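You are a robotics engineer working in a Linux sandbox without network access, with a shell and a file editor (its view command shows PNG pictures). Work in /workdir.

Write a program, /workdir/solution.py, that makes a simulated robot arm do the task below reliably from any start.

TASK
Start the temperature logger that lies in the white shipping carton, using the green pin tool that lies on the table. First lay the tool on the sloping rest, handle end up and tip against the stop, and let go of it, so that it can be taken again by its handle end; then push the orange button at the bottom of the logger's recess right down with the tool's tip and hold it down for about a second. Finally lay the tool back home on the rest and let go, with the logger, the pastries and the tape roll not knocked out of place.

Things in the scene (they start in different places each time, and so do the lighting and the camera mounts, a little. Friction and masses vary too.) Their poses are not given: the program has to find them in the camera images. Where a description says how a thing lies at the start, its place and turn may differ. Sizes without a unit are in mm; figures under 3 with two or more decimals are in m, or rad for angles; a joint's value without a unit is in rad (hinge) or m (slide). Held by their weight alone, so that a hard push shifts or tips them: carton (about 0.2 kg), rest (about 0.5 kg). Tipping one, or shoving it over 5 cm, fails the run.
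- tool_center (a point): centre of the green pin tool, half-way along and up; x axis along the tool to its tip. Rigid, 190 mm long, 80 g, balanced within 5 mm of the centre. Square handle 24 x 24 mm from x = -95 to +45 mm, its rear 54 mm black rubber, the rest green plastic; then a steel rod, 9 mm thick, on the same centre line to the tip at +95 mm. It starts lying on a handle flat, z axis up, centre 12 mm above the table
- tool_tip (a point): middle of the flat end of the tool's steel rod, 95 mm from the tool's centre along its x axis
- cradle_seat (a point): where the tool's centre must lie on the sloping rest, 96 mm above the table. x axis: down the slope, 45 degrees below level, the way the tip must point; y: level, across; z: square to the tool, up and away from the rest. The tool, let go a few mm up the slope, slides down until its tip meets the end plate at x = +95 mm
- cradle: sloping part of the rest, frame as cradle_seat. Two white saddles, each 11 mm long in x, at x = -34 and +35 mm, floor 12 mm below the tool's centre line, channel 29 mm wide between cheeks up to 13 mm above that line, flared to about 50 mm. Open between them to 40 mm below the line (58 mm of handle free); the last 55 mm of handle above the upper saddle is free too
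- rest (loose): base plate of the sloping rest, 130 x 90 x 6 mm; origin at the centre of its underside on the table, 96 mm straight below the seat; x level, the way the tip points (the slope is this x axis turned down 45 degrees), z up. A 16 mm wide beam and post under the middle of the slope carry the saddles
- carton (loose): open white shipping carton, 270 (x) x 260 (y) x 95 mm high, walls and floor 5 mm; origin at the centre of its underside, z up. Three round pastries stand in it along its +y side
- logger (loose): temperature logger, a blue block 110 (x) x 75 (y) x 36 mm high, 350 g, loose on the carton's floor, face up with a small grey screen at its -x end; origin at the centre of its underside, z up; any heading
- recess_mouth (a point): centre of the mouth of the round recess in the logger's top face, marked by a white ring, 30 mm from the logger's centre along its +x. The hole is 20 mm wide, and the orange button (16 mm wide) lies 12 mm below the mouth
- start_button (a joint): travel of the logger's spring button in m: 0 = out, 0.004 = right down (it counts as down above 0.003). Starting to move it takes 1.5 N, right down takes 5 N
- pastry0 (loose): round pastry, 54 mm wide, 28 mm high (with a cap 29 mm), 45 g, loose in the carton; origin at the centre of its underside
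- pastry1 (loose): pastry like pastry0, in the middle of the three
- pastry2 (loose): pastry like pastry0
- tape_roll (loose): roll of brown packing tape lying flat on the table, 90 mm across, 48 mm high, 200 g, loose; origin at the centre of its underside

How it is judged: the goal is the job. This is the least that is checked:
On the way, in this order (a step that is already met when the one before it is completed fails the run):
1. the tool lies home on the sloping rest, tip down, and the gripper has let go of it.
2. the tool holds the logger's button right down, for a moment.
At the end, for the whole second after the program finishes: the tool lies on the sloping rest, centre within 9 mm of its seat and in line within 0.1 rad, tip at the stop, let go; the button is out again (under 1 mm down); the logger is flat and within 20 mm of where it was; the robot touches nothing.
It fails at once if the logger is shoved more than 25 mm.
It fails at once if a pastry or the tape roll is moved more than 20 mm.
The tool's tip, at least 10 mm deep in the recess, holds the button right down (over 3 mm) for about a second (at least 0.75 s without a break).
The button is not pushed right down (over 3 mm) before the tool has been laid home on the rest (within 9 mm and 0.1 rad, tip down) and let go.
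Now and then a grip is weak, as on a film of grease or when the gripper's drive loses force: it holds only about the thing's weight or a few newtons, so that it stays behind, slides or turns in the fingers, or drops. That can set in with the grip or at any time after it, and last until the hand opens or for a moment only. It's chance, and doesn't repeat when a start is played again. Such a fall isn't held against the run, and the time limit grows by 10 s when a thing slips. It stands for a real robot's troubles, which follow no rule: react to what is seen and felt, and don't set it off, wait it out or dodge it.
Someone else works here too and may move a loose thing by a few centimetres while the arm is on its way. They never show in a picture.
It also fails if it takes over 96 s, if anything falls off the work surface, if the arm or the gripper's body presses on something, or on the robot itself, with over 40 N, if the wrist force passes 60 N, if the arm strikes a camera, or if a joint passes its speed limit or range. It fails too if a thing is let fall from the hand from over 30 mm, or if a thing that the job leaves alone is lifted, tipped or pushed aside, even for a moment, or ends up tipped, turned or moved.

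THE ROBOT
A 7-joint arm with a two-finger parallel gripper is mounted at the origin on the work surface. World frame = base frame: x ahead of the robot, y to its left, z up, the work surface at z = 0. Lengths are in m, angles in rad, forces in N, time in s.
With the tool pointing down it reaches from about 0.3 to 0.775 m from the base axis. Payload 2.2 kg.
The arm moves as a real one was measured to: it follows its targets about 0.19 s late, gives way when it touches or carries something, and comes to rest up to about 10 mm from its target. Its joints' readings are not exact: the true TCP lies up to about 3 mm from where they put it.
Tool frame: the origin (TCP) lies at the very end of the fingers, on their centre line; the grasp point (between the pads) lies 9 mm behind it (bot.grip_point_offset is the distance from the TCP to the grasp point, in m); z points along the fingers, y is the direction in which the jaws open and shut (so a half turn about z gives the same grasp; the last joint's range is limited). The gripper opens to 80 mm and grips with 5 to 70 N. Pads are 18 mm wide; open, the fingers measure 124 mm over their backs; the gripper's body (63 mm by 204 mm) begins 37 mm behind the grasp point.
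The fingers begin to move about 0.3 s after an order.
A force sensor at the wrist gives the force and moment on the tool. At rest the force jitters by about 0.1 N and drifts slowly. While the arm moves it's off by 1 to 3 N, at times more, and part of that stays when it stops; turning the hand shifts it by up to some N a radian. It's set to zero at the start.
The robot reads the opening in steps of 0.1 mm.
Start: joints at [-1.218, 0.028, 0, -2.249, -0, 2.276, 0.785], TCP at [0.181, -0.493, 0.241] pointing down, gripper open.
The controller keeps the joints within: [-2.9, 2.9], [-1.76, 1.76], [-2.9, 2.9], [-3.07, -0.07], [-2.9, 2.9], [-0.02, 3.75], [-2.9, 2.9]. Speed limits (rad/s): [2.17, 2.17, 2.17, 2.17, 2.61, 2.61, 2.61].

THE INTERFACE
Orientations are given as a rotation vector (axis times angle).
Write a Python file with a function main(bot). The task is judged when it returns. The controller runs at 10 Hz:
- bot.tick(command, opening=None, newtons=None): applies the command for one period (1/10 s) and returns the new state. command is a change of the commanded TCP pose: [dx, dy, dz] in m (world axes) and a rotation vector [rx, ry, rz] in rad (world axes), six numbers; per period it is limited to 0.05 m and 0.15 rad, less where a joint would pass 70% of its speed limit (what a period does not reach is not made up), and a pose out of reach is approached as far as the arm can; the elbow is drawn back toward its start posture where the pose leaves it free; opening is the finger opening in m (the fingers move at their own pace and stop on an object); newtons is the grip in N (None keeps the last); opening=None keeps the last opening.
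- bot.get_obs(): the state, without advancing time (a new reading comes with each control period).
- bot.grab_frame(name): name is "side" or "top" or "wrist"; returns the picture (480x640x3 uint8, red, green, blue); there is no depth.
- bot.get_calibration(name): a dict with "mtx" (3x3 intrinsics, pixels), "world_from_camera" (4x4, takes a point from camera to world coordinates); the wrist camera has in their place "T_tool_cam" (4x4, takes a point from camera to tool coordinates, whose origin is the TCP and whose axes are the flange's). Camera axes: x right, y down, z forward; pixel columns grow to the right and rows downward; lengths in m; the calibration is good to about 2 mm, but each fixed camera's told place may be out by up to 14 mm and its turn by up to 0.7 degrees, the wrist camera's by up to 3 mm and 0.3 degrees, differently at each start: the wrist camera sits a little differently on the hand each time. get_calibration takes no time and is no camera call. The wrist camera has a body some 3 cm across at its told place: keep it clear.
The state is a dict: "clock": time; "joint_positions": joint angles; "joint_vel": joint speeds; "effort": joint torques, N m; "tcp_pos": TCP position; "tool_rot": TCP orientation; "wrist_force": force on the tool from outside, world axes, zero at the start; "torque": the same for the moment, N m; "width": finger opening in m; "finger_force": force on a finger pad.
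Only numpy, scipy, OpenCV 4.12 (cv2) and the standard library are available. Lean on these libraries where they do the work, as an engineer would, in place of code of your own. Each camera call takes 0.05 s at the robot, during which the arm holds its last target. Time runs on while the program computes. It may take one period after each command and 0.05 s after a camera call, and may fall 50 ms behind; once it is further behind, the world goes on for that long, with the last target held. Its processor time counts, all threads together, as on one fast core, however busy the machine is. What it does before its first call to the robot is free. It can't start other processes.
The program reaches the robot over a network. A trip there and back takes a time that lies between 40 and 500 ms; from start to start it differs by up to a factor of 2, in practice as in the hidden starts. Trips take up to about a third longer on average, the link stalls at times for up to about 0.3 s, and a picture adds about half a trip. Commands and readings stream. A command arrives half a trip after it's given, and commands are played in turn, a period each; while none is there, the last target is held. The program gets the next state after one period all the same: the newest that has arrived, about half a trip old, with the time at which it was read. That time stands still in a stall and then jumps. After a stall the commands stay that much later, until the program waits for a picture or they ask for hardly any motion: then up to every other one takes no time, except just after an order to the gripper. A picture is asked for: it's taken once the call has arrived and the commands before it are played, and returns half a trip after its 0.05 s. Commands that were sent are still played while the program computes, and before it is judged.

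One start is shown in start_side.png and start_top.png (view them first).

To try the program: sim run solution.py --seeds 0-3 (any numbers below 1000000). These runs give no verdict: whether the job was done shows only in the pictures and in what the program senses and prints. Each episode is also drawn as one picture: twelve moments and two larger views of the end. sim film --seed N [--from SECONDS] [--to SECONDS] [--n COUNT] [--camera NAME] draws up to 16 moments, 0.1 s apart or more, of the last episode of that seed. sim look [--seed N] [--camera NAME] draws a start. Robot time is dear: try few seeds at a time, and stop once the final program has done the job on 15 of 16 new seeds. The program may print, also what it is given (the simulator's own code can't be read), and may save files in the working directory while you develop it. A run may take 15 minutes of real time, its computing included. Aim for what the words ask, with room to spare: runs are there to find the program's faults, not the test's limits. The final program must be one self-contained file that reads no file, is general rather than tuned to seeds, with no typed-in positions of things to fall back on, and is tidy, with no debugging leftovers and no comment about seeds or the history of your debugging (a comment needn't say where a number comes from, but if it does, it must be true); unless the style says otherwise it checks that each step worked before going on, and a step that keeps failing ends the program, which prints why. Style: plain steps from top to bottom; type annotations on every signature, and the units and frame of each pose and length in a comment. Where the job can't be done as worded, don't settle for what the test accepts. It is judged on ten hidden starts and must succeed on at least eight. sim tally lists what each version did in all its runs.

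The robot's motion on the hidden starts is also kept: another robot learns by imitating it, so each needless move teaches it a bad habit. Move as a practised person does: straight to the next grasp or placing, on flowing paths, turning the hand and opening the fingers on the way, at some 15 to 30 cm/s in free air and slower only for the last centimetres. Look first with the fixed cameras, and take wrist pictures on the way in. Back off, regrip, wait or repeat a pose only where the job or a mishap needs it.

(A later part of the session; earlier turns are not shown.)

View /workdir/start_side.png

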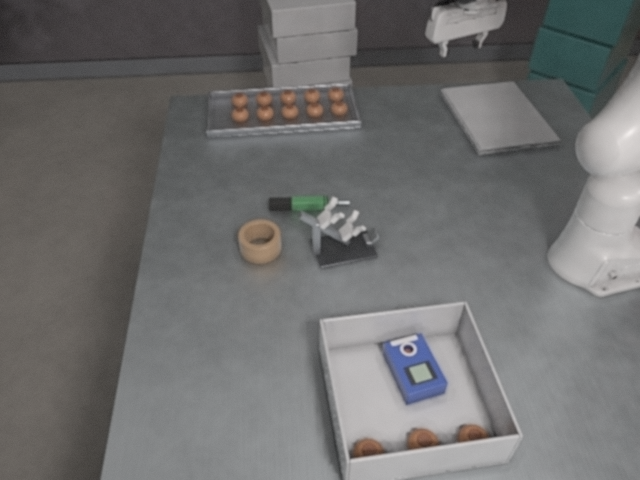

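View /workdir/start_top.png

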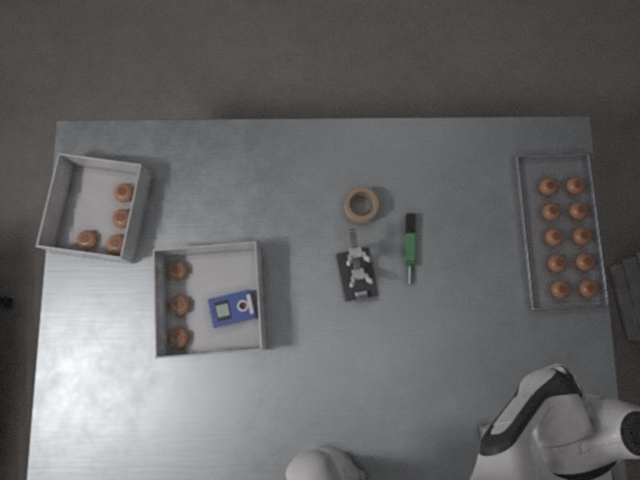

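```bash
cd /workdir && wc -l solution.py && sed -n 1,480p solution.py
```

```bash
cd /workdir && sed -n 480,1000p solution.py
```

```bash
cd /workdir && cat dev.py; cat trace.py; cat an4.py; sim tally
```

```text
958 solution.py
"""Start the logger with the pin tool, changing grip on the sloping rest.

Units are m, rad, N and s. A pose is a 4x4 matrix, in the world frame unless its comment says
otherwise. The hand frame is the robot's TCP frame: z along the fingers, y across the jaws, and
the wrist camera on the +x side.
"""
from collections import deque
from dataclasses import dataclass, replace
from itertools import compress, product
from typing import Any, Callable, Iterable, Iterator, Sequence

import cv2
import numpy as np
from scipy.interpolate import CubicHermiteSpline
from scipy.ndimage import gaussian_filter1d
from scipy.optimize import least_squares
from scipy.spatial.transform import Rotation

Array = np.ndarray
inv = np.linalg.inv
norm = np.linalg.norm


class Mishap(Exception):
    """A step did not work; the message says why."""


# ------------------------------------------------------------------------------------ geometry

def pose(x: float = 0, y: float = 0, z: float = 0,
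         yaw: float = 0, pitch: float = 0, roll: float = 0) -> Array:
    """Pose from a position (m) and z-y-x Euler angles (rad)."""
    result = np.eye(4)
    result[:3, :3] = Rotation.from_euler("ZYX", [yaw, pitch, roll]).as_matrix()
    result[:3, 3] = x, y, z
    return result


def apply(frame: Array, points: Array) -> Array:
    """Points given in `frame` (m), expressed in that frame's parent."""
    return points @ frame[:3, :3].T + frame[:3, 3]


def turn_between(start: Array, end: Array) -> Array:
    """Rotation vector (rad, parent axes) that turns pose `start` into pose `end`."""
    return Rotation.from_matrix(end[:3, :3] @ start[:3, :3].T).as_rotvec()


def heading(frame: Array) -> float:
    """Direction of a pose's x axis about the world's z (rad)."""
    return float(np.arctan2(frame[1, 0], frame[0, 0]))


def at_height(frame: Array, z: float) -> Array:
    """The same pose with its origin at height z (m, world)."""
    return pose(z=z - frame[2, 3]) @ frame


@dataclass
class Box:
    frame: Array  # pose of the centre in the parent frame
    half: Array  # half sizes, m

    @staticmethod
    def span(x: Sequence[float], y: Sequence[float], z: Sequence[float]) -> "Box":
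        """Box between the given limits (m, parent frame)."""
        limits = np.array([x, y, z])
        return Box(pose(*limits.mean(axis=1)), np.ptp(limits, axis=1) / 2)

    def grid(self, step: float) -> Array:
        """Points that fill the box at most `step` apart (m, parent frame)."""
        axes = [np.linspace(-h, h, int(2 * h / step) + 2) for h in self.half]
        return apply(self.frame, np.stack(np.meshgrid(*axes), axis=-1).reshape(-1, 3))

    def distance(self, points: Array) -> float:
        """Least distance (m, negative inside) of points in the parent frame from the box."""
        out = np.abs(apply(inv(self.frame), points)) - self.half
        return float((norm(np.maximum(out, 0), axis=1) + np.minimum(out.max(axis=1), 0)).min())

    def hides(self, eye: Array, points: Array, margin: float) -> Array:
        """Which points the box, grown by `margin`, hides from the eye (m, parent frame)."""
        local = inv(self.frame)
        start = apply(local, eye)
        rays = apply(local, points) - start + 1e-12
        a, b = (-self.half - margin - start) / rays, (self.half + margin - start) / rays
        enter, leave = np.minimum(a, b).max(axis=1), np.maximum(a, b).min(axis=1)
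        return (enter < leave) & (enter < 1) & (leave > 0)


def placed(frame: Array, boxes: Sequence[Box]) -> list[Box]:
    """Boxes given in `frame`, expressed in that frame's parent."""
    return [Box(frame @ box.frame, box.half) for box in boxes]


@dataclass
class Patch:
    """A convex surface of one colour, whose outline can be found in a picture."""
    corners: Array  # m, in the frame of the thing it belongs to
    faces: list[list[int]]  # corner numbers, anticlockwise seen from outside
    colour: str  # the View channel that is higher inside the outline, or "rgb" for any change
    covers: Sequence[Box] = ()  # other parts of the same thing that can hide it

    @staticmethod
    def bar(section: Array, x0: float, x1: float, colour: str, ends: Sequence[int] = ()) -> "Patch":
        """An anticlockwise y-z section (m) drawn out from x0 to x1, closed at the listed ends (0, 1)."""
        n = len(section)
        corners = np.array([[x, y, z] for x in (x0, x1) for y, z in section])
        sides = [[i, (i + 1) % n, (i + 1) % n + n, i + n] for i in range(n)]
        caps = [list(range(n))[::-1], list(range(n, 2 * n))]
        return Patch(corners, sides + [caps[end] for end in ends], colour)

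    @staticmethod
    def flat(outline: Array, colour: str) -> "Patch":
        """A face turned up, with an anticlockwise x-y outline (m)."""
        return Patch(np.c_[outline, np.zeros(len(outline))], [list(range(len(outline)))], colour)

    def moved(self, frame: Array) -> "Patch":
        """The patch given in `frame`, expressed in that frame's parent."""
        return Patch(apply(frame, self.corners), self.faces, self.colour, placed(frame, self.covers))

    def outline(self, eye: Array) -> tuple[Array, Array]:
        """Points along the outline seen from the eye, and the edge at each (m, own frame)."""
        a, b, c = self.corners[[face[:3] for face in self.faces]].transpose(1, 0, 2)
        facing = (np.cross(b - a, c - b) * (eye - a)).sum(axis=1) > 0
        edges = {edge for face in compress(self.faces, facing) for edge in zip(face, face[1:] + face[:1])}
        sight = (self.corners - eye) / norm(self.corners - eye, axis=1, keepdims=True)
        points, along = [np.empty((0, 3))], [np.empty((0, 3))]
        for i, j in sorted(edges):
            if (j, i) not in edges:
                edge = self.corners[j] - self.corners[i]
                count = round(norm(sight[j] - sight[i]) / 0.009)  # one point per 0.009 rad
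                points.append(self.corners[i] + np.outer((np.arange(count) + 0.5) / max(count, 1), edge))
                along.append(np.tile(edge, (count, 1)))
        return np.vstack(points), np.vstack(along)


def circle(radius: float, count: int = 32) -> Array:
    """Anticlockwise outline of a circle (m)."""
    angles = (np.arange(count) + 0.5) * 2 * np.pi / count
    return radius * np.c_[np.cos(angles), np.sin(angles)]


def rectangle(length: float, width: float) -> Array:
    """Anticlockwise outline of a rectangle (m)."""
    return np.array([[1, 1], [-1, 1], [-1, -1], [1, -1]]) * [length / 2, width / 2]


def rounded_square(side: float, radius: float) -> Array:
    """Anticlockwise outline of a square with rounded corners (m)."""
    inner = side - 2 * radius
    return np.repeat(rectangle(inner, inner), 4, axis=0) + circle(radius, 16)


# ---------------------------------------------------------------------- shapes of the things

# The tool, in its own frame (m): origin at the centre, x towards the tip.
HANDLE = 0.024
TIP = pose(x=0.095)
TOOL_BOXES = [Box.span((-0.095, 0.045), (-0.012, 0.012), (-0.012, 0.012)),
              Box.span((0.045, 0.095), (-0.0045, 0.0045), (-0.0045, 0.0045))]
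SECTION = rounded_square(HANDLE, 0.0023)
RUBBER = Patch.bar(SECTION, -0.095, -0.042, "dark", [0])
ROD = replace(Patch.bar(circle(0.0045, 16), 0.044, 0.0945, "rgb", [1]), covers=TOOL_BOXES[:1])
BANDS = [Patch.bar(rectangle(0.0244, 0.0244), x - 0.0015, x + 0.0015, "dark") for x in (0.035, 0.042)]
TOOL_ROUGH = [RUBBER, Patch.bar(SECTION, -0.042, 0.044, "greenish", [1])]
TOOL_FINE = [RUBBER, Patch.bar(SECTION, -0.042, 0.0335, "rgb"), ROD, *BANDS]
TOOL_STAGES = [(TOOL_ROUGH, 0.014), (TOOL_ROUGH, 0.007), (TOOL_ROUGH + BANDS, 0.0035),
               (TOOL_FINE, 0.002), (TOOL_FINE, 0.001)]

# The rest, in its own frame (m). SEAT is the tool's pose when it lies home.
SEAT = pose(z=0.096, pitch=np.pi / 4)
PLATE = rectangle(0.130, 0.090)
SADDLE_BOXES = placed(SEAT, [
    Box.span((x - 0.0055, x + 0.0055), y, z) for x in (-0.034, 0.035)
    for y, z in [((-0.016, 0.016), (-0.041, -0.015)),
                 ((0.0145, 0.031), (-0.013, 0.016)), ((-0.031, -0.0145), (-0.013, 0.016))]])
REST_BOXES = SADDLE_BOXES + placed(SEAT, [
    Box.span((-0.092, 0.040), (-0.008, 0.008), (-0.052, -0.040)),
    Box.span((0.088, 0.100), (-0.015, 0.015), (-0.020, 0.010))]) + [
    Box.span((-0.075, -0.055), (-0.008, 0.008), (0.0, 0.095))]
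FLARE = Patch.bar(rectangle(0.0064, 0.017), -0.0054, 0.0054, "light", [0, 1])
BASE = Patch.bar(rectangle(0.090, 0.006), -0.065, 0.065, "dark", [0, 1]).moved(pose(z=0.003))
REST_PATCHES = [replace(BASE, covers=REST_BOXES)] + [
    FLARE.moved(SEAT @ pose(x, side * 0.0221, 0.0079, roll=-side * 0.6)) for x in (-0.034, 0.035) for side in (-1, 1)]
REST_STAGES = [(REST_PATCHES[:1], 0.007), (REST_PATCHES, 0.004), (REST_PATCHES, 0.0025), (REST_PATCHES, 0.0015)]

# The white ring, in the frame of the recess's mouth (m).
RING_RADII = (0.010, 0.015)
RING_PATCHES = [Patch.flat(circle(RING_RADII[0]), "dark"), Patch.flat(circle(RING_RADII[1]), "pale")]
RING_STAGES = [(RING_PATCHES, 0.003), (RING_PATCHES, 0.002)]
MOUTH_HEIGHT = 0.041  # m above the table: carton floor and logger
BUTTON_DEPTH = 0.012  # m below the mouth
CARTON_HEIGHT = 0.095  # m above the table

# The tape roll, in its own frame (m): three crossed boxes that cover its round.
TAPE_BOXES = [Box(pose(z=0.024, yaw=yaw), np.array([0.045, 0.026, 0.024])) for yaw in (0, np.pi / 3, -np.pi / 3)]

# The hand's body, wrist and camera, in the hand frame (m).
HAND_BOXES = [Box.span((-0.0315, 0.0315), (-0.102, 0.102), (-0.112, -0.046)),
              Box.span((-0.044, 0.044), (-0.044, 0.044), (-0.220, -0.112)),
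              Box.span((0.065, 0.101), (-0.044, -0.008), (-0.110, -0.074))]


def finger_boxes(opening: float) -> list[Box]:
    """The two fingers in the hand frame, at the given opening (m)."""
    return [Box.span((-0.009, 0.009), (side * opening / 2, side * (opening / 2 + thickness)), z)
            for side in (-1, 1) for thickness, z in [(0.014, (-0.020, -0.001)), (0.024, (-0.046, -0.020))]]


# -------------------------------------------------------------------------------------- vision

@dataclass
class View:
    """A picture, split into colour channels, and the camera that took it."""
    channels: dict[str, Array]
    matrix: Array  # intrinsics, pixels
    camera: Array  # camera pose

    @staticmethod
    def of(image: Array, matrix: Array, camera: Array) -> "View":
        rgb = cv2.GaussianBlur(image.astype(np.float32), (0, 0), 0.8)
        red, green, blue = cv2.split(rgb)
        light = cv2.max(cv2.max(red, green), blue) + 8
        greenness = green - cv2.max(red, blue)
        greenish = cv2.morphologyEx(3 * np.clip(greenness, 0, 16), cv2.MORPH_CLOSE, np.ones((15, 15)))  # bands filled in
        return View({"rgb": rgb, "light": light, "dark": -light, "pale": red, "blue": blue - red, "brown": red - blue,
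                     "green": greenness, "greenish": greenish}, matrix, camera)

    def project(self, points: Array) -> Array:
        """Pixels of world points (m)."""
        local = (points - self.camera[:3, 3]) @ self.camera[:3, :3]
        return local[..., :2] / np.maximum(local[..., 2:], 1e-3) * self.matrix[0, 0] + self.matrix[:2, 2]

    def sample(self, channel: str, pixels: Array) -> Array:
        """A channel's values at a 2-D array of pixels; NaN outside the picture."""
        return cv2.remap(self.channels[channel], pixels.astype(np.float32), None, cv2.INTER_LINEAR,
                         borderMode=cv2.BORDER_CONSTANT, borderValue=(np.nan,) * 3)

    def plan(self, channel: str, grid: Array) -> Array:
        """A channel as it would look from above, on a grid of world points (m)."""
        return self.sample(channel, self.project(grid))

    def tinted(self, colour: str, share: float, grid: Array) -> Array:
        """Which points of a grid (m, world) have more than this share of the colour."""
        return self.plan(colour, grid) > share * self.plan("light", grid)

    def hidden(self, points: Array, boxes: Sequence[Box], margin: float = 0.002) -> Array:
        """Which world points (m) lie behind one of the boxes."""
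        result = np.zeros(len(points), bool)
        for box in boxes:
            result |= box.hides(self.camera[:3, 3], points, margin)
        return result


def level_grid(centre: Sequence[float], half: Sequence[float], z: float, step: float) -> Array:
    """A level grid of world points (m): x along the columns and y along the rows."""
    x, y = np.meshgrid(*[np.arange(c - h, c + h, step) for c, h in zip(centre, half)])
    return np.stack([x, y, np.full_like(x, z)], axis=-1)


def biggest_blob(mask: Array, grid: Array, least_area: float, name: str) -> Array:
    """The x-y points (m, world) of the mask's biggest blob, which must cover `least_area` (m2)."""
    count, labels, stats, _ = cv2.connectedComponentsWithStats(mask.astype(np.uint8))
    areas = stats[1:, cv2.CC_STAT_AREA] * (grid[0, 1, 0] - grid[0, 0, 0]) ** 2
    if count < 2 or areas.max() < least_area:
        raise Mishap(f"the {name} is not in sight")
    return grid[labels == 1 + areas.argmax()][:, :2]


def spot_tool(view: View, centre: Sequence[float], half: Sequence[float], z: float = HANDLE / 2) -> Array:
    """Rough pose of the tool within an area, taken to lie level with its centre at height z (m, world)."""
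    grid = level_grid(centre, half, z + 0.006, 0.002)
    points = biggest_blob(view.tinted("green", 0.12, grid), grid, 5e-4, "tool")
    middle = points.mean(axis=0)
    axis = np.linalg.svd(points - middle, full_matrices=False)[2][0]
    ends = np.r_[middle, z + 0.006] + np.multiply.outer(np.outer([1, -1], np.linspace(0.055, 0.085, 7)), [*axis, 0])
    ahead, behind = np.nan_to_num(view.plan("light", ends), nan=100).mean(axis=1)
    if ahead < behind:  # the black rubber is at the rear
        axis = -axis
    return pose(*middle, z, np.arctan2(axis[1], axis[0]))


def spot_tape(view: View, centre: Sequence[float], half: Sequence[float]) -> Array:
    """Rough pose of the tape roll within an area (m, world): a brown ring that pastries cannot fill."""
    step = 0.004
    grid = level_grid(centre, half, 0.040, step)
    radius = np.hypot(*np.mgrid[-16:17, -16:17]) * step
    ring, around = (radius > 0.032) & (radius < 0.045), (radius > 0.054) | (radius < 0.016)
    brown = view.tinted("brown", 0.22, grid).astype(np.float32)
    score = cv2.filter2D(brown, -1, ring / ring.sum() - around / around.sum(), borderType=cv2.BORDER_CONSTANT)
    if score.max() < 0.4:
        raise Mishap("the tape roll is not in sight")
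    return pose(*grid.reshape(-1, 3)[score.argmax(), :2])


def spot_mouth(view: View, centre: Sequence[float], half: Sequence[float]) -> Array:
    """Rough pose of the recess's mouth within an area (m, world): a white ring on the blue logger."""
    grid = level_grid(centre, half, MOUTH_HEIGHT, 0.003)
    logger = biggest_blob(view.tinted("blue", 0.25, grid), grid, 1e-3, "logger")
    step = 0.001
    grid = level_grid(logger.mean(axis=0), (0.09, 0.09), MOUTH_HEIGHT, step)
    pale = np.log(view.plan("pale", grid) + 8)
    # A point scores by how much paler the ring around it is than what lies inside and outside.
    scores = []
    for direction in circle(1 / step)[::2]:
        inner, ring, outer = [np.roll(pale, np.round(-r * direction).astype(int), axis=(1, 0))
                              for r in (0.007, 0.0125, 0.018)]
        scores.append(np.clip(np.nan_to_num(np.minimum(ring - inner, ring - outer)), -0.1, 0.4))
    score = np.mean(scores, axis=0)
    if score.max() < 0.12:
        raise Mishap("the logger's white ring is not in sight")
    return pose(*grid.reshape(-1, 3)[score.argmax()])


def spot_rest(view: View, grid: Array, headings: Array, ignore: Array) -> Array:
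    """Rough pose of the rest, from the outline of its dark plate.

    The grid (m, world) and the headings (rad) are searched, leaving out the points in `ignore`.
    """
    step = grid[0, 1, 0] - grid[0, 0, 0]
    level = np.where(ignore, np.nan, np.log(view.plan("light", grid)))
    slopes = np.nan_to_num([cv2.Sobel(level, -1, 1, 0), cv2.Sobel(level, -1, 0, 1)]) / 8
    slopes /= np.hypot(*slopes) + 0.05
    darkest = cv2.erode(np.nan_to_num(level, nan=9), np.ones((5, 5)))
    slopes *= np.clip((np.nanmedian(level) - darkest) / 0.4, 0, 1)  # only edges of what is darker than the table
    size = int(0.085 / step)
    best_score, best = 0.0, np.eye(4)
    for yaw in headings:
        plate = np.zeros((2 * size + 1, 2 * size + 1), np.float32)
        corners = PLATE @ pose(yaw=yaw)[:2, :2].T / step + size
        cv2.fillConvexPoly(plate, np.round(corners * 16).astype(np.int32), 1, shift=4)
        score = -sum(cv2.filter2D(slope, -1, cv2.Sobel(plate, -1, *axis), borderType=cv2.BORDER_CONSTANT)
                     for slope, axis in zip(slopes, [(1, 0), (0, 1)])) * step / (8 * 0.44)
        if score.max() > best_score:
            best_score, best = score.max(), pose(*grid.reshape(-1, 3)[score.argmax(), :2], 0, yaw)
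    if best_score < 0.2:
        raise Mishap("the rest is not in sight")
    return best


def find_edges(view: View, patch: Patch, frame: Array, blockers: Sequence[Box], reach: int) -> tuple[Array, ...]:
    """Match a patch's outline, at pose `frame`, to edges within `reach` pixels across it.

    For each outline point in sight, returns the point (m, patch frame), its edge pixel, the
    outline's normal in the picture, whether an edge was found, and whether the outline runs along x.
    """
    points, along = patch.outline(apply(inv(frame), view.camera[:3, 3]))
    world = apply(frame, points)
    pixels = view.project(world)
    size = view.channels["light"].shape[::-1]
    seen = np.all((pixels > 4) & (pixels < np.subtract(size, 5)), axis=1)
    seen &= ~view.hidden(world, [*blockers, *placed(frame, patch.covers)])
    points, along, pixels = points[seen], along[seen], pixels[seen]
    lengthwise = np.abs(along[:, 0]) > 0.7 * norm(along, axis=1)
    if not seen.any():
        return points, pixels, pixels, lengthwise, lengthwise
    tangents = view.project(apply(frame, points + 0.01 * along)) - pixels
    normals = tangents[:, ::-1] * [-1, 1] / (norm(tangents, axis=1, keepdims=True) + 1e-9)

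    offsets = np.arange(-reach - 2, reach + 3.0)
    lines = pixels[:, None] + offsets[:, None] * normals[:, None]
    profiles = view.sample(patch.colour, lines)
    falls = np.nan_to_num(profiles[:, :-2] - profiles[:, 2:])
    if patch.colour == "rgb":
        falls = norm(falls, axis=2) / np.sqrt(3)
    blur = max(0.3, reach / 5 - 0.5)  # pixels: a wide search heeds only the coarse shape
    falls = gaussian_filter1d(falls, blur, axis=1) * max(1, blur)
    peak = 1 + (falls * np.exp(-0.5 * (offsets[1:-1] / reach) ** 2))[:, 1:-1].argmax(axis=1)
    before, top, after = (falls[np.arange(len(points)), peak + k] for k in (-1, 0, 1))
    shift = offsets[peak + 1] + np.clip(0.5 * (after - before) / np.maximum(2 * top - before - after, 1e-3), -1, 1)
    found = top > 0.05 * (np.nanmean(view.sample("light", lines), axis=1) + 20)
    return points, pixels + shift[:, None] * normals, normals, found, lengthwise


def fit(view: View, stages: Sequence[tuple[Sequence[Patch], float]], guess: Array, spread: Sequence[float],
        blockers: Sequence[Box]) -> tuple[Array, float]:
    """Refine a pose so that outlines lie on the picture's edges, in (patches, reach in m) stages.

    `spread` says how far the guess may be out: x, y, z (m), yaw, pitch, roll (rad), in its own
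    frame. Returns the pose and its support: the share of the outline that lies on edges, taking
    the worse of its lengthwise and crosswise parts.
    """
    pixels_per_metre = view.matrix[0, 0] / norm(guess[:3, 3] - view.camera[:3, 3])
    change = np.zeros(6)  # in units of the spread
    for patches, metres in stages:
        reach = int(np.clip(round(metres * pixels_per_metre), 2, 50))
        matches = [find_edges(view, patch, guess @ pose(*(change * spread)), blockers, reach) for patch in patches]
        points, pixels, normals, found, lengthwise = map(np.concatenate, zip(*matches))
        if found.sum() < 12:
            return guess, 0.0

        def gaps(trial: Array) -> Array:  # pixels, across the outline
            return ((view.project(apply(guess @ pose(*(trial * spread)), points)) - pixels) * normals).sum(axis=1)

        def misfit(trial: Array) -> Array:
            softened = np.arcsinh(gaps(trial)[found] / max(0.7, reach / 6))  # stray edges count for little
            return np.r_[0.3 * softened, trial]

        change = least_squares(misfit, change, max_nfev=8).x
    on_edge = found & (np.abs(gaps(change)) < 1.5)
    support = min(on_edge[part].sum() / max(part.sum(), 6) for part in (lengthwise, ~lengthwise))
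    return guess @ pose(*(change * spread)), float(support)


# ----------------------------------------------------------------------------------------- arm

# Modified Denavit-Hartenberg table of the arm: a (m), d (m), alpha (rad).
LINKS = [(0, 0.333, 0), (0, 0, -np.pi / 2), (0, 0.316, np.pi / 2), (0.0825, 0, np.pi / 2),
         (-0.0825, 0.384, -np.pi / 2), (0, 0, np.pi / 2), (0.088, 0, np.pi / 2)]
LINK_POSES = [pose(x=a, roll=alpha) @ pose(z=d) for a, d, alpha in LINKS]
HAND_ON_LAST_LINK = pose(z=0.2192, yaw=-np.pi / 4)
# Joint ranges that plans keep to (rad): inside the limits, the elbow bent and not swung far.
JOINT_RANGES = ([-2.8, -1.6, -0.25, -2.95, -2.0, 0.2, -2.86], [2.8, 1.6, 0.25, -0.7, 2.0, 3.55, 2.3])

PERIOD = 0.1  # s
PICTURE_AGE = 0.08  # s by which a picture is older than the state that arrives with it
FAST, NEAR, SLOW = 0.26, 0.12, 0.04  # m/s: in free air, on the way in, over the last centimetres
SPIN_SPEED, TILT_SPEED = 1.35, 0.9  # rad/s
GRIP_FORCE = 50.0  # N
PALM_DOWN = pose(roll=np.pi)


def hand_pose(joints: Array) -> Array:
    """The hand's pose at the given joint angles (rad)."""
    frame = np.eye(4)
    for link, c, s in zip(LINK_POSES, np.cos(joints), np.sin(joints)):
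        frame = frame @ link @ [[c, -s, 0, 0], [s, c, 0, 0], [0, 0, 1, 0], [0, 0, 0, 1]]
    return frame @ HAND_ON_LAST_LINK


def bearing(frame: Array) -> float:
    """Direction of a pose's origin from the robot's base (rad, about the world's z)."""
    return float(np.arctan2(frame[1, 3], frame[0, 3]))


def coordinates(hand: Array) -> Array:
    """A hand pose as x, y, z (m, world), yaw, pitch, roll (rad, zero when pointing down).

    The yaw is counted so that moving linearly in these numbers never winds the last joint
    through its stop.
    """
    yaw, pitch, roll = Rotation.from_matrix((hand @ PALM_DOWN)[:3, :3]).as_euler("ZYX")
    lowest = bearing(hand) - 2.0
    return np.r_[hand[:3, 3], lowest + (yaw - lowest) % (2 * np.pi), pitch, roll]


def reachable(hand: Array) -> bool:
    """Whether the arm can take this hand pose in a comfortable posture."""
    def misfit(joints: Array) -> Array:
        error = hand_pose(joints) - hand
        return np.r_[error[:3, 3], 0.2 * error[:3, :3].ravel(), 0.001 * joints[2]]

    last = np.clip(np.pi / 4 + bearing(hand) - coordinates(hand)[3], -2.8, 2.2)
    start = [bearing(hand), 0.4, 0, -2.0, 0, 2.4, last]
    return bool(norm(least_squares(misfit, start, bounds=JOINT_RANGES, max_nfev=15).fun) < 0.002)


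class Arm:
    """Moves the hand along smooth paths, trimming away the arm's sag as it goes."""

    def __init__(self, bot: Any) -> None:
        self.bot = bot
        self.state = bot.get_obs()
        self.commanded = self.hand()  # pose that the controller has been given
        self.goal = self.hand()  # pose that the hand should have
        self.recent = deque([self.goal] * 6, maxlen=6)  # the last goals, oldest first
        self.trim = np.zeros(6)  # commanded less goal: m and rad, world axes
        self.error = np.zeros(6)  # goal less measured: m and rad, world axes
        self.mount = np.array(bot.get_calibration("wrist")["T_tool_cam"])  # camera in the hand frame
        self.held: Array | None = None  # pose of the tool in the hand frame
        self.grip_force = GRIP_FORCE

    def hand(self) -> Array:
        """The hand's measured pose."""
        return hand_pose(self.state["joint_positions"])

    def step(self, goal: Array, opening: float | None = None, trimming: bool = True) -> None:
        """Command the hand to a pose, and the fingers to an opening (m), for one period."""
        target = goal.copy()
        target[:3, :3] = Rotation.from_rotvec(self.trim[3:]).as_matrix() @ goal[:3, :3]
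```

```text
        target[:3, :3] = Rotation.from_rotvec(self.trim[3:]).as_matrix() @ goal[:3, :3]
        target[:3, 3] += self.trim[:3]
        change = np.r_[target[:3, 3] - self.commanded[:3, 3], turn_between(self.commanded, target)]
        before = self.state["clock"]
        self.state = self.bot.tick(change, opening=opening, newtons=self.grip_force)
        self.commanded, self.goal = target, goal
        self.recent.append(goal)
        if self.held is not None and self.state["width"] < HANDLE - 0.006:
            self.held = None
            raise Mishap("the tool slipped out of the fingers")

        # The reading shows the goal of two to five periods ago: lagging by that much is no error.
        hand = self.hand()
        focus = np.zeros(3) if self.held is None else self.held[:3, 3]  # m, hand frame: the point that matters
        old, new = (np.r_[apply(past, focus) - apply(hand, focus), turn_between(hand, past)]
                    for past in (self.recent[0], self.recent[3]))
        weights = np.array([1, 1, 1, 0.15, 0.15, 0.15]) ** 2
        travel = new - old
        squared = travel @ (weights * travel)
        self.error = old + np.clip(-old @ (weights * travel) / (squared + 1e-12), 0, 1) * travel
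        if trimming and self.state["clock"] > before:
            speed = np.sqrt(squared) / (3 * PERIOD)
            self.trim += np.interp(speed, [1.5 * SLOW, NEAR, FAST], [0.24, 0.12, 0.02]) * self.error

    def path(self, legs: Sequence[tuple[Array, float]]) -> Iterator[Array]:
        """Hand poses, one per period, through (pose, speed in m/s) legs with rounded corners."""
        knots = np.array([coordinates(self.goal)] + [coordinates(end) for end, _ in legs])
        durations = [max(np.hypot(norm(leg[:3]) / speed, norm(leg[4:]) / min(TILT_SPEED, 6 * speed)),
                         abs(leg[3]) / min(SPIN_SPEED, 6 * speed), 1e-3)
                     for leg, (_, speed) in zip(np.diff(knots, axis=0), legs)]
        times = np.r_[0, np.cumsum(durations)]
        samples = np.linspace(0, times[-1], int(np.ceil(times[-1] / PERIOD)) + 1)
        track = np.stack([np.interp(samples, times, column) for column in knots.T], axis=1)
        track = gaussian_filter1d(np.pad(track, ((2, 2), (0, 0)), "edge"), 1.3, axis=0, mode="nearest", radius=2)
        return (pose(*row) @ PALM_DOWN for row in track[1:])

    def move(self, legs: Sequence[tuple[Array, float]], opening: float | None = None,
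             stop: Callable[[], bool] = lambda: False, trimming: bool = True) -> bool:
        """Follow the legs; False if `stop` cut the move short, in which case the hand stops pushing."""
        for goal in self.path(legs):
            self.step(goal, opening, trimming)
            if stop():
                self.stop_pushing()
                return False
        return True

    def settle(self, done: Callable[[], bool]) -> None:
        """Give the lagging arm up to a second to arrive."""
        for _ in range(10):
            if not done():
                self.step(self.goal)

    def stop_pushing(self) -> None:
        """Make the hand's measured pose its goal."""
        self.step(self.hand(), trimming=False)
        self.recent.extend([self.goal] * 6)

    def force_from_now(self) -> Callable[[], Array]:
        """A gauge of the wrist force (N, world axes) that reads zero now."""
        zero = np.array(self.state["wrist_force"])
        return lambda: self.state["wrist_force"] - zero

    def close_on(self, tool: Array) -> None:
        """Close the fingers on the tool, which lies at the given pose."""
        widths = deque(maxlen=2)
        for count in range(25):
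            before = self.state["clock"]
            self.step(self.goal, 0.0, trimming=count < 5)
            if self.state["clock"] > before:
                widths.append(self.state["width"])
            if len(widths) == 2 and widths[1] < HANDLE + 0.012 and np.ptp(widths) < 0.0005:
                break
        if abs(self.state["width"] - HANDLE) > 0.004 or self.state["finger_force"] < GRIP_FORCE / 3:
            raise Mishap("the fingers have no firm hold on the handle")
        self.held = inv(self.hand()) @ tool
        # The pads centre the handle and square it up, whatever way it lay.
        self.held = pose(self.held[0, 3], 0, self.held[2, 3], pitch=np.arctan2(-self.held[2, 0], self.held[0, 0]),
                         roll=0 if self.held[1, 1] > 0 else np.pi)

    def open(self, opening: float) -> None:
        """Let go: start the fingers towards an opening (m) and wait until they are off the handle."""
        self.held = None
        for _ in range(20):
            self.step(self.goal, opening, trimming=False)
            if self.state["width"] > HANDLE + 0.006:
                self.grip_force = GRIP_FORCE
                return
        raise Mishap("the fingers do not open")

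    def look_fixed(self, name: str) -> View:
        """Take a picture with a fixed camera."""
        calibration = self.bot.get_calibration(name)
        return View.of(self.bot.grab_frame(name), calibration["mtx"], calibration["world_from_camera"])

    def look(self, wait: int = 2) -> View:
        """Take a wrist picture, after `wait` periods in which the lagging arm catches up."""
        for _ in range(wait):
            self.step(self.goal)
        before = self.state
        image = self.bot.grab_frame("wrist")
        self.state = self.bot.get_obs()
        self.recent.extend([self.goal] * 2)
        joints = self.state["joint_positions"]
        if self.state["clock"] - before["clock"] > PICTURE_AGE:
            history = [[state[key] for state in (before, self.state)] for key in ("clock", "joint_positions", "joint_vel")]
            joints = CubicHermiteSpline(*history)(self.state["clock"] - PICTURE_AGE)
        return View.of(image, self.bot.get_calibration("wrist")["mtx"], hand_pose(joints) @ self.mount)

    def hand_in(self, view: View) -> Array:
        """The hand's pose when a wrist picture was taken."""
        return view.camera @ inv(self.mount)

    def fingers_in(self, view: View) -> list[Box]:
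        """The fingers (world frame) when a wrist picture was taken."""
        return placed(self.hand_in(view), finger_boxes(self.state["width"]))


# ------------------------------------------------------------------------------ finding things

WORK_AREA = ((0.58, -0.05), (0.38, 0.52))  # centre and half sizes of the searched part of the table (m, world)
FAIR_FIT, GOOD_FIT = 0.45, 0.62  # shares of an outline that lie on edges


@dataclass
class Scene:
    """Latest known poses (world frame)."""
    tool: Array
    rest: Array
    mouth: Array
    tape: Array
    free_place: Array  # where the tool lay at first

    def tool_is_home(self) -> bool:
        seat = self.rest @ SEAT
        return norm(self.tool[:3, 3] - seat[:3, 3]) < 0.007 and self.tool[:3, 0] @ seat[:3, 0] > np.cos(0.085)


def survey(arm: Arm) -> Scene:
    """Find everything roughly in the top camera."""
    view = arm.look_fixed("top")
    mouth = spot_mouth(view, *WORK_AREA)
    grid = level_grid(*WORK_AREA, 0.006, 0.005)
    on_logger = norm(grid[..., :2] - mouth[:2, 3], axis=2) < 0.11
    rest = spot_rest(view, grid, np.radians(np.arange(120, 241, 5)), on_logger)
    tool = spot_tool(view, *WORK_AREA)
    return Scene(tool, rest, mouth, spot_tape(view, *WORK_AREA), tool)


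def measure_rest(arm: Arm, view: View, rough: Array, tool: Array) -> Array:
    """The rest's pose from a wrist picture, given a rough one and the pose of the tool in front of it."""
    grid = level_grid(rough[:2, 3], (0.16, 0.16), 0.006, 0.004)
    handle = placed(tool, TOOL_BOXES)
    hidden = view.hidden(grid.reshape(-1, 3), handle).reshape(grid.shape[:2])
    guess = spot_rest(view, grid, heading(rough) + np.radians(np.arange(-20, 21, 4)), hidden)
    rest, support = fit(view, REST_STAGES, guess, (0.01, 0.01, 0.003, 0.1, 0.008, 0.008), arm.fingers_in(view) + handle)
    if support < FAIR_FIT:
        raise Mishap("the rest cannot be made out")
    # The rest stands level, so a tilt is an error in the hand's reading. It also skews the way from the tool to the seat.
    way = (rest @ SEAT)[:3, 3] - tool[:3, 3]
    return pose(*((pose(yaw=heading(rest)) @ inv(rest))[:3, :3] @ way - way)) @ rest


def fit_tool(view: View, guesses: Iterable[tuple[Array, Sequence[float]]], blockers: Sequence[Box]) -> Array:
    """The tool's pose in a wrist picture, from the first (guess, spread) if that fits well, else from the best."""
    fits = []
    for guess, spread in guesses:
        fits.append(fit(view, TOOL_STAGES, guess, spread, blockers))
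        if fits[0][1] > GOOD_FIT:
            break
    tool, support = max(fits, key=lambda entry: entry[1])
    if support < FAIR_FIT:
        raise Mishap("the tool cannot be made out")
    return tool


def measure_loose_tool(arm: Arm, view: View, scene: Scene) -> Array:
    """The pose of the tool, lying flat or leaning on something, from a wrist picture."""
    area = (view.camera[:2, 3], (0.3, 0.3))

    def guesses() -> Iterator[tuple[Array, Sequence[float]]]:
        yield spot_tool(view, *area), (0.02, 0.02, 0.002, 0.1, 0.005, 0.005)
        loose = (0.02, 0.02, 0.02, 0.2, 0.2, 0.15)
        yield scene.tool, loose
        for pitch in (0, 0.3, -0.3, 0.7, -0.7, 1.1):
            level = spot_tool(view, *area, 0.015 + 0.095 * abs(np.sin(pitch)))
            for yaw in (0, np.pi):
                yield level @ pose(yaw=yaw, pitch=pitch), loose

    return fit_tool(view, guesses(), arm.fingers_in(view) + placed(scene.rest, SADDLE_BOXES))


def measure_seated_tool(arm: Arm, view: View, scene: Scene) -> None:
    """Update the poses of the rest and of the tool on it from a wrist picture; the tool must lie home."""
    scene.rest = measure_rest(arm, view, scene.rest, scene.rest @ SEAT)
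    guesses = [(scene.rest @ SEAT @ pose(x=x), (0.01, 0.005, 0.001, 0.05, 0.005, 0.02)) for x in (0, -0.007)]
    scene.tool = fit_tool(view, guesses, arm.fingers_in(view) + placed(scene.rest, SADDLE_BOXES))
    if not scene.tool_is_home():
        raise Mishap("the tool does not lie home on the rest")


def measure_grip(arm: Arm, view: View, most_turn: float) -> Array:
    """Update the tool's pose in the hand from a wrist picture, and return its pose in the world.

    It must not have turned by more than `most_turn` (rad), nor slid far, since it was last seen.
    """
    hand, before = arm.hand_in(view), arm.held
    guesses = [(hand @ before @ pose(x=x), (0.01, 0.002, 0.005, 0.015, 0.1, 0.01)) for x in (0, 0.012, -0.012)]
    tool = fit_tool(view, guesses, arm.fingers_in(view))
    arm.held = inv(hand) @ tool
    if norm(turn_between(before, arm.held)) > most_turn or norm((arm.held @ inv(before))[:3, 3]) > 0.011:
        raise Mishap("the tool has shifted in the fingers")
    return tool


def measure_mouth(arm: Arm, view: View, rough: Array, tool: Array) -> Array:
    """The mouth's pose from a wrist picture, given a rough one and the pose of the tool in front of it."""
    guess = spot_mouth(view, rough[:2, 3], (0.13, 0.13))
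    mouth, support = fit(view, RING_STAGES, guess, (0.005, 0.005, 0.002, 1e-4, 1e-4, 1e-4),
                         arm.fingers_in(view) + placed(tool, TOOL_BOXES))
    if support < FAIR_FIT:
        raise Mishap("the logger's white ring cannot be made out")
    return mouth


# --------------------------------------------------------------------------------------- steps

OPENING = 0.060  # m, on the way to and from the handle
MIDDLE, END = 0.008, -0.070  # m, tool frame: where the pads take the handle, between or above the saddles
HOVER = pose(x=-0.035, z=0.072)  # seat frame: the tool's pose while the rest is looked at
CARRY_HEIGHT = 0.295  # m, world: at this hand height even a dangling tool clears the rest and the carton
TRIES = 3  # per step


def grip(arm: Arm, along: float, above: float, angle: float, camera_ahead: bool = True) -> Array:
    """A hand pose in the tool's frame.

    The pads take the handle at x = `along`, z = `above` (m), the fingers make `angle` (rad) with
    the tool's axis, and the camera is on the side of the tip or of the handle's end.
    """
    return (pose(x=along, z=above, pitch=angle - np.pi / 2) @ pose(yaw=0 if camera_ahead else np.pi)
            @ PALM_DOWN @ pose(z=arm.bot.grip_point_offset))


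def end_grip(arm: Arm) -> Array:
    """The grip for pressing (tool frame): slanted so that the wrist camera sees the tip."""
    return grip(arm, END, 0, np.radians(30))


HAND_POINTS = np.vstack([box.grid(0.02) for box in HAND_BOXES])  # m, hand frame
FINGER_POINTS = np.vstack([box.grid(0.008) for box in finger_boxes(OPENING)])  # m, hand frame


def clearance(scene: Scene, hand: Array) -> float:
    """Gap (m) between the open hand, on its last 5 cm to this pose, and the things around it."""
    body, fingers = (np.vstack([apply(hand @ pose(z=-back), points) for back in (0, 0.025, 0.05)])
                     for points in (HAND_POINTS, FINGER_POINTS))
    things = placed(scene.rest, REST_BOXES) + placed(scene.tape, TAPE_BOXES)
    around_logger = Box(at_height(scene.mouth, 0), np.array([0.13, 0.13, CARTON_HEIGHT]))
    whole = np.vstack([body, fingers])
    return min(body[:, 2].min(), around_logger.distance(body), *(box.distance(whole) for box in things))


def choose_grip(arm: Arm, scene: Scene) -> Array:
    """The grip (tool frame) for the loose tool that is clear of things and suits the rest too."""
    options = []
    for along, angles, extra_cost in [(MIDDLE, (52, 60, 70, 80, 90), 0), (END, (30, 45, 60, 75, 90), 3)]:
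        for camera_ahead, degrees in product((True, False), angles):
            option = grip(arm, along, 0.005, np.radians(degrees), camera_ahead)
            gap = clearance(scene, scene.tool @ option)
            cost = extra_cost + 2 * (not camera_ahead) + abs(degrees - 62) / 20 + 300 * max(0, 0.02 - gap)
            if gap > 0.003:
                options.append((cost, option))
    seat = scene.rest @ SEAT
    for _, option in sorted(options, key=lambda entry: entry[0]):
        if all(reachable(tool @ option) for tool in (seat @ HOVER, seat, scene.tool)):
            return option
    raise Mishap("the tool lies where the hand cannot take it")


def pick_up(arm: Arm, scene: Scene) -> None:
    """Take the loose tool, measuring its pose on the way in."""
    chosen = choose_grip(arm, scene)
    hover = scene.tool @ chosen @ pose(z=-0.11)
    arm.move([(pose(z=0.05) @ hover, FAST), (hover, NEAR * 1.4)], OPENING)
    scene.tool = measure_loose_tool(arm, arm.look(), scene)

    grasp = scene.tool @ chosen
    if hover[:3, 0] @ grasp[:3, 0] < 0.7:
        raise Mishap("the tool does not lie as it seemed from afar")
    force = arm.force_from_now()
    if not arm.move([(grasp @ pose(z=-0.06), NEAR * 1.3), (grasp @ pose(z=-0.015), NEAR), (grasp, SLOW)],
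                    stop=lambda: norm(force()) > 8):
        raise Mishap("the hand met something on its way to the tool")
    arm.close_on(scene.tool)


def lay_on_rest(arm: Arm, scene: Scene, way: Sequence[tuple[Array, float]]) -> None:
    """Carry the tool along `way` to the rest, lay it in just short of the stop and let go."""
    def hand_at(x: float, z: float) -> Array:  # the tool at x, z (m, seat frame)
        return scene.rest @ SEAT @ pose(x=x, z=z) @ inv(arm.held)

    def gap() -> float:  # m, between the handle and the saddles' floor
        return (inv(scene.rest @ SEAT) @ arm.hand() @ arm.held)[2, 3]

    def caught() -> bool:
        up = (scene.rest @ SEAT)[:3, 2]
        return (force() @ up > 1.2 and arm.error[:3] @ up < -0.004) or norm(force()) > 6

    hover = scene.rest @ SEAT @ HOVER @ inv(arm.held)
    height = max(way[-1][0][2, 3], hover[2, 3] + 0.015)
    arm.move([*way, (at_height(hover, height), FAST), (hover, NEAR * 1.4)])
    for _ in range(TRIES):
        view = arm.look()
        scene.rest = measure_rest(arm, view, scene.rest, measure_grip(arm, view, 0.17))
        force = arm.force_from_now()
        # The tool enters the saddles well short of the stop, so that the tip cannot land on top of it.
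        if arm.move([(hand_at(-0.014, 0.04), NEAR), (hand_at(-0.013, 0.026), NEAR * 0.6),
                     (hand_at(-0.012, 0.014), SLOW), (hand_at(-0.003, 0), SLOW)], stop=caught):
            arm.settle(lambda: gap() < 0.006 or caught())
        if gap() < 0.007:
            arm.open(OPENING)
            return
        print("the tool caught on the rest")
        arm.stop_pushing()
        arm.move([(hand_at(-0.014, 0.04), NEAR)])
    raise Mishap("the tool does not go into the rest")


def back_off(arm: Arm, scene: Scene, height: float) -> None:
    """Lift the open hand off the seated tool, to `height` (m, seat frame) above the handle's end."""
    seat = scene.rest @ SEAT
    clear = pose(*(0.03 * seat[:3, 2])) @ arm.goal
    end = seat @ pose(z=height) @ end_grip(arm)
    legs = [(clear, NEAR), (end, FAST * 0.8)]
    if clear[:3, 0] @ end[:3, 0] < 0:  # the hand has to turn round, which needs room
        legs[1:1] = [(at_height(clear, 0.19), FAST), (at_height(end, 0.21), FAST)]
    arm.move(legs, OPENING)
    measure_seated_tool(arm, arm.look(), scene)


def take_by_handle_end(arm: Arm, scene: Scene) -> None:
    """From just above the seated tool, take it by the handle's end and lift it out of the saddles."""
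    grasp = scene.tool @ end_grip(arm)
    out = scene.tool[:3, 2]
    arm.move([(pose(*(0.012 * out)) @ grasp, NEAR), (grasp, SLOW)])
    arm.close_on(scene.tool)
    arm.move([(pose(*(0.045 * out - 0.006 * scene.tool[:3, 0])) @ grasp, NEAR * 1.3)])
    try:
        measure_grip(arm, arm.look(wait=0), 0.1)
    except Mishap:  # the tip is still in the rest, so the tool can be lowered straight back
        arm.move([(pose(*(0.003 * out)) @ grasp, NEAR * 0.6)])
        arm.open(OPENING)
        raise


def upright(arm: Arm, mouth: Array, height: float) -> Array:
    """Hand pose that holds the tool upright with its tip `height` (m) above the mouth."""
    tip = pose(*mouth[:3, 3]) @ pose(z=height, yaw=bearing(mouth) + np.pi, pitch=np.pi / 2)
    return tip @ inv(arm.held @ TIP)


def aim_at_recess(arm: Arm, scene: Scene) -> None:
    """Measure the tip and the recess's mouth in one wrist picture."""
    view = arm.look()
    scene.mouth = measure_mouth(arm, view, scene.mouth, measure_grip(arm, view, 0.1))


def carry_to_logger(arm: Arm, scene: Scene) -> None:
    """Carry the tool over the carton, turning it upright, and bring its tip just above the recess."""
    hover = upright(arm, scene.mouth, 0.085)
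    hover = pose(*(-0.04 * hover[:2, 3])) @ hover  # a little short of it, so that the camera sees around the ring
    arm.move([(at_height(arm.goal, CARRY_HEIGHT - 0.015), FAST), (hover, FAST)])
    aim_at_recess(arm, scene)
    arm.move([(upright(arm, scene.mouth, 0.06), NEAR * 1.3), (upright(arm, scene.mouth, 0.016), NEAR)])


def press_button(arm: Arm, scene: Scene) -> None:
    """Lower the tip into the recess, push the button right down and hold it for about a second."""
    def depth() -> float:  # m, of the tip below the mouth
        return scene.mouth[2, 3] - (arm.hand() @ arm.held @ TIP)[2, 3]

    for _ in range(TRIES):
        aim_at_recess(arm, scene)
        force = arm.force_from_now()
        arm.move([(upright(arm, scene.mouth, 0.008), SLOW * 0.6), (upright(arm, scene.mouth, -BUTTON_DEPTH), SLOW)],
                 stop=lambda: force()[2] > 4)
        last_light = arm.state["clock"]  # s: when the force was last too small to hold the button down
        for _ in range(50):
            if force()[2] > 3 and depth() < BUTTON_DEPTH / 2:
                break
            if depth() > BUTTON_DEPTH + 0.013:
                arm.stop_pushing()
                raise Mishap("the tool slides in the fingers instead of pushing the button")
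            if force()[2] < 6.5:
                last_light = arm.state["clock"]
            if arm.state["clock"] - last_light > 0.85:
                arm.stop_pushing()
                return
            advance = np.clip((9 - force()[2]) * 0.00035, -0.003, 0.003)  # m
            arm.step(pose(z=-advance) @ arm.goal, trimming=False)
        print("the tip did not get the button down")
        arm.stop_pushing()
        arm.move([(upright(arm, scene.mouth, 0.016), NEAR)])
    raise Mishap("the button cannot be pushed")


def put_down(arm: Arm, scene: Scene) -> None:
    """Lay a badly held tool flat on the table and let go.

    Its tip is stood on the table and the hand swings down about it with a light grip, so the
    tool turns flat between the pads whatever its angle in the hand.
    """
    along = (inv(arm.held) @ pose(z=-arm.bot.grip_point_offset))[0, 3]  # m, tool frame
    ahead = (arm.held[:3, 0] + arm.held[:3, 2])[0] > 0
    final_grip = grip(arm, along, 0.006, np.radians(65), ahead)
    places = [at_height(scene.free_place, HANDLE / 2) @ pose(x=x) for x in (0, -along / 2, -along)]
    place = max(places, key=lambda tool: min(clearance(scene, tool @ final_grip), 0.02))
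    length = TIP[0, 3] - along
    swing = [place @ pose(x=length * (1 - np.cos(angle)), z=(length - 0.023) * np.sin(angle)) @ final_grip
             for angle in np.linspace(np.pi / 2, 0, 7)]
    arm.move([(at_height(arm.goal, CARRY_HEIGHT), FAST * 0.7), (at_height(swing[0], CARRY_HEIGHT), FAST),
              (pose(z=0.02) @ swing[0], FAST * 0.7)])
    arm.grip_force = 12.0
    arm.move([(hand, NEAR * 0.8) for hand in swing], trimming=False)
    arm.settle(lambda: arm.hand()[2, 3] < arm.goal[2, 3] + 0.005)
    arm.open(OPENING)


def recover(arm: Arm, scene: Scene) -> None:
    """After a mishap: empty the hand, raise it and find the tool again."""
    if arm.held is not None:
        put_down(arm, scene)
    arm.open(OPENING)
    arm.move([(arm.goal @ pose(z=-0.03), NEAR), (at_height(arm.goal, max(arm.goal[2, 3] + 0.05, 0.17)), FAST)])
    try:
        scene.tool = measure_loose_tool(arm, arm.look(), scene)
    except Mishap:
        try:
            rough = spot_tool(arm.look_fixed("top"), *WORK_AREA)
        except Mishap:
            rough = spot_tool(arm.look_fixed("side"), *WORK_AREA)
        camera_over = pose(*rough[:2, 3], 0.21, bearing(rough) + np.pi * 0.9) @ PALM_DOWN
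        arm.move([(at_height(arm.goal, max(arm.goal[2, 3], 0.21)), FAST), (camera_over, FAST)])
        scene.tool = measure_loose_tool(arm, arm.look(), scene)
    seat = scene.rest @ SEAT
    if norm(scene.tool[:3, 3] - seat[:3, 3]) < 0.025 and scene.tool[:3, 0] @ seat[:3, 0] > np.cos(0.15):
        arm.move([(seat @ pose(z=0.05) @ end_grip(arm), FAST * 0.8)])
        measure_seated_tool(arm, arm.look(), scene)


def main(bot: Any) -> None:
    arm = Arm(bot)
    scene, started = None, False
    for _ in range(6):
        try:
            if scene is None:
                scene = survey(arm)
            else:
                recover(arm, scene)

            if not scene.tool_is_home():
                pick_up(arm, scene)
                lay_on_rest(arm, scene, [(pose(z=0.03) @ arm.goal, NEAR * 1.4),
                                         (at_height(arm.goal, max(arm.goal[2, 3] + 0.08, 0.17)), FAST)])
                back_off(arm, scene, 0.04)

            if not started:
                take_by_handle_end(arm, scene)
                carry_to_logger(arm, scene)
                press_button(arm, scene)
                started = True
                lay_on_rest(arm, scene, [(pose(z=0.025) @ arm.goal, NEAR), (at_height(arm.goal, CARRY_HEIGHT), FAST)])
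                back_off(arm, scene, 0.06)

            print("done: the logger is started and the tool lies home on the rest")
            return
        except Mishap as mishap:
            print(f"mishap at {arm.state['clock']:.1f} s: {mishap}")
    print("giving up: the mishaps above keep recurring")
```

```text
import sys;sys.path.insert(0,'/workdir')
import numpy as np,time,importlib,pickle,traceback
import solution as S
import dbg
from rec import Rec
np.set_printoptions(precision=3,suppress=True,linewidth=170)
CUR={}
def wrap(obj,name):
    f=getattr(obj,name)
    if hasattr(f,'w'):return
    def g(*a,**k):
        arm=a[0]
        if len(a)>1 and isinstance(a[1],S.Scene):CUR['scene']=a[1]
        CUR["bot"].extra.append((len(CUR['bot'].log),name))
        if obj is S and name!='measure_grip': print(f"{arm.state['clock']:.1f} {name}")
        try: r=f(*a,**k)
        except S.Mishap as e: print(f"  !! {arm.state['clock']:.1f} {name}: {e}");raise
        if name in('settle','close_on','open'): print(f"  {arm.state['clock']:.1f} {name} err",((arm.goal[:3,3]-arm.state['tcp_pos'])*1e3).round(1),np.degrees(S.turn_between(arm.hand(),arm.goal)).round(1),'F',arm.state['wrist_force'].round(1),'w',arm.state['width'],'ff',round(arm.state['finger_force'],1),'q',arm.state['joint_positions'].round(2))
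        if name=='settle' and arm.held is not None:print('   seat offset',((S.inv(CUR['scene'].rest@S.SEAT)@arm.hand()@arm.held)[:3,3]*1e3).round(1))
        if name=='measure_grip': h=arm.held;print('   held',(S.inv(h)[:3,3]*1e3).round(1),np.degrees(np.arctan2(h[0,0],h[2,0])).round(1),'tip',((h@S.TIP)[:3,3]*1e3).round(1))
        return r
    g.w=1;setattr(obj,name,g)
for n in ['pick_up','lay_on_rest','back_off','take_by_handle_end','carry_to_logger','press_button','measure_grip','recover','put_down','find_tool']:
    if hasattr(S,n):wrap(S,n)
for n in ['settle','close_on','open','look']:wrap(S.Arm,n)
if not hasattr(S.Arm,'_st'):
    S.Arm._st=S.Arm.step
    def st(s,g,*a,**k):
        CUR['goals'].append((g,s.trim.copy()));return S.Arm._st(s,g,*a,**k)
    S.Arm.step=st
def main(b):
    bot=Rec(b);bot.extra=[];CUR['bot']=bot;CUR['goals']=[];dbg.FITS.clear()
    try: S.main(bot)
    except Exception: traceback.print_exc(file=sys.stdout)
    finally:
        bot.extra=(bot.extra,CUR['goals'],[(im,p) for im,p in dbg.FITS]);bot.save('r')
import sys,pickle,glob,numpy as np,solution as S
np.set_printoptions(precision=1,suppress=True,linewidth=190,sign=' ',floatmode='fixed')
d=pickle.load(open(sorted(glob.glob('data/r*.pkl'))[-int(sys.argv[1])],'rb'));ev={}
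for i,n in d['extra'][0]: ev[i]=ev.get(i,'')+' '+n
for i,(l,(g,tr)) in enumerate(zip(d['log'],d['extra'][1])):
    o=l[3]
    if any(float(a)<=o['clock']<=float(b) for a,b in zip(sys.argv[2::2],sys.argv[3::2])):
        H=S.pose(*o['tcp_pos']);H[:3,:3]=S.Rotation.from_rotvec(o['tool_rot']).as_matrix()
        print(f"{o['clock']:.2f}",g[:3,3]*1e3,o['tcp_pos']*1e3,'rot',np.degrees(S.turn_between(H,g)),'trim',tr[:3]*1e3,'F',o['wrist_force'],'M',o['torque']*100,f"w{o['width']*1e3:.1f} {o['finger_force']:.0f}",ev.get(i,''))
import pickle,glob,sys,numpy as np,solution as S
np.set_printoptions(precision=1,suppress=True,linewidth=200,sign=' ',floatmode='fixed')
for f in sorted(glob.glob('data/r*.pkl'))[int(sys.argv[1]):]:
    d=pickle.load(open(f,'rb'));ev=d['extra'][0];G=d['extra'][1];L=d['log']
    pics=[p[4] for p in d['pics']]
    for k,(i,n) in enumerate(ev):
        if n!='measure_grip':continue
        last=[m for a,m in ev[:k] if m in('lay_on_rest','take_by_handle_end','carry_to_logger','press_button')][-1]
        if last!='lay_on_rest':continue
        e=min([a for a,m in ev[k+1:] if m in('open','look','recover')]+[len(L)])
        if e-i<10:continue
        j0=i+np.argmin([G[j][0][2,3] for j in range(i,e)]);g=G[j0][0];yaw=S.heading(g);ahead=abs(yaw)>1.5;yaw=yaw if ahead else yaw+np.pi;R=(S.pose(yaw=yaw)@S.SEAT)[:3,:3]
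        end=g[2,3]>.12;zf=0 if f>'data/r17992189' else 2
        pts=g[:3,3]+np.outer([.103,.034] if end else [.025,-.044],R[:,0]);loc=S.apply(S.inv(g),pts)
        rows=[]
        for j in range(i,e):
            o=L[j][3];H=S.hand_pose(o['joint_positions']);p=(S.apply(H,loc)-pts)@R*1e3;rows.append((p[:,2].mean()+zf,p[0,1],p[1,1],*(o['wrist_force']@R),*(o['torque']@R*100)))
        r=np.array(rows);r=r[:r[:,0].argmin()+1];b=r[(r[:,0]>19)&(r[:,0]<40)][:,3:].mean(0);print(f[12:-4],'end' if end else 'mid',ahead,end=' ')
        for lo,hi in[(12,17),(7,12),(-5,7)]:
            m=r[(r[:,0]>lo)&(r[:,0]<=hi)]
            if len(m):x=m[:,3:]-b;print('| y',m[0,1:3],'Fz',f'{x[:,2].max():4.1f}','Mx,My,Mz',np.array([c[abs(c).argmax()] for c in x[:,3:].T]).round().astype(int),end=' ')
        print()
version 1, cap.py: 2 runs, on seeds 0-1; peak wrist force 0 N, highest fall 0 mm, largest shift of a thing to be left alone 0 mm
version 2, cap.py: 10 runs, on seeds 2-11; peak wrist force 0 N, highest fall 0 mm, largest shift of a thing to be left alone 0 mm
version 3, ex1.py: 1 runs, on seeds 6; peak wrist force 1 N, highest fall 0 mm, largest shift of a thing to be left alone 0 mm
version 4, dev.py: 5 runs, on seeds 0-3,6; peak wrist force 10 N, highest fall 3 mm, largest shift of a thing to be left alone 11 mm
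version 5, dev.py: 4 runs, on seeds 0-1,3,10; peak wrist force 10 N, highest fall 2 mm, largest shift of a thing to be left alone 6 mm
version 6, dev.py: 4 runs, on seeds 4-5,7-8; peak wrist force 22 N, highest fall 3 mm, largest shift of a thing to be left alone 11 mm
The program as it stands hasn't run.
```

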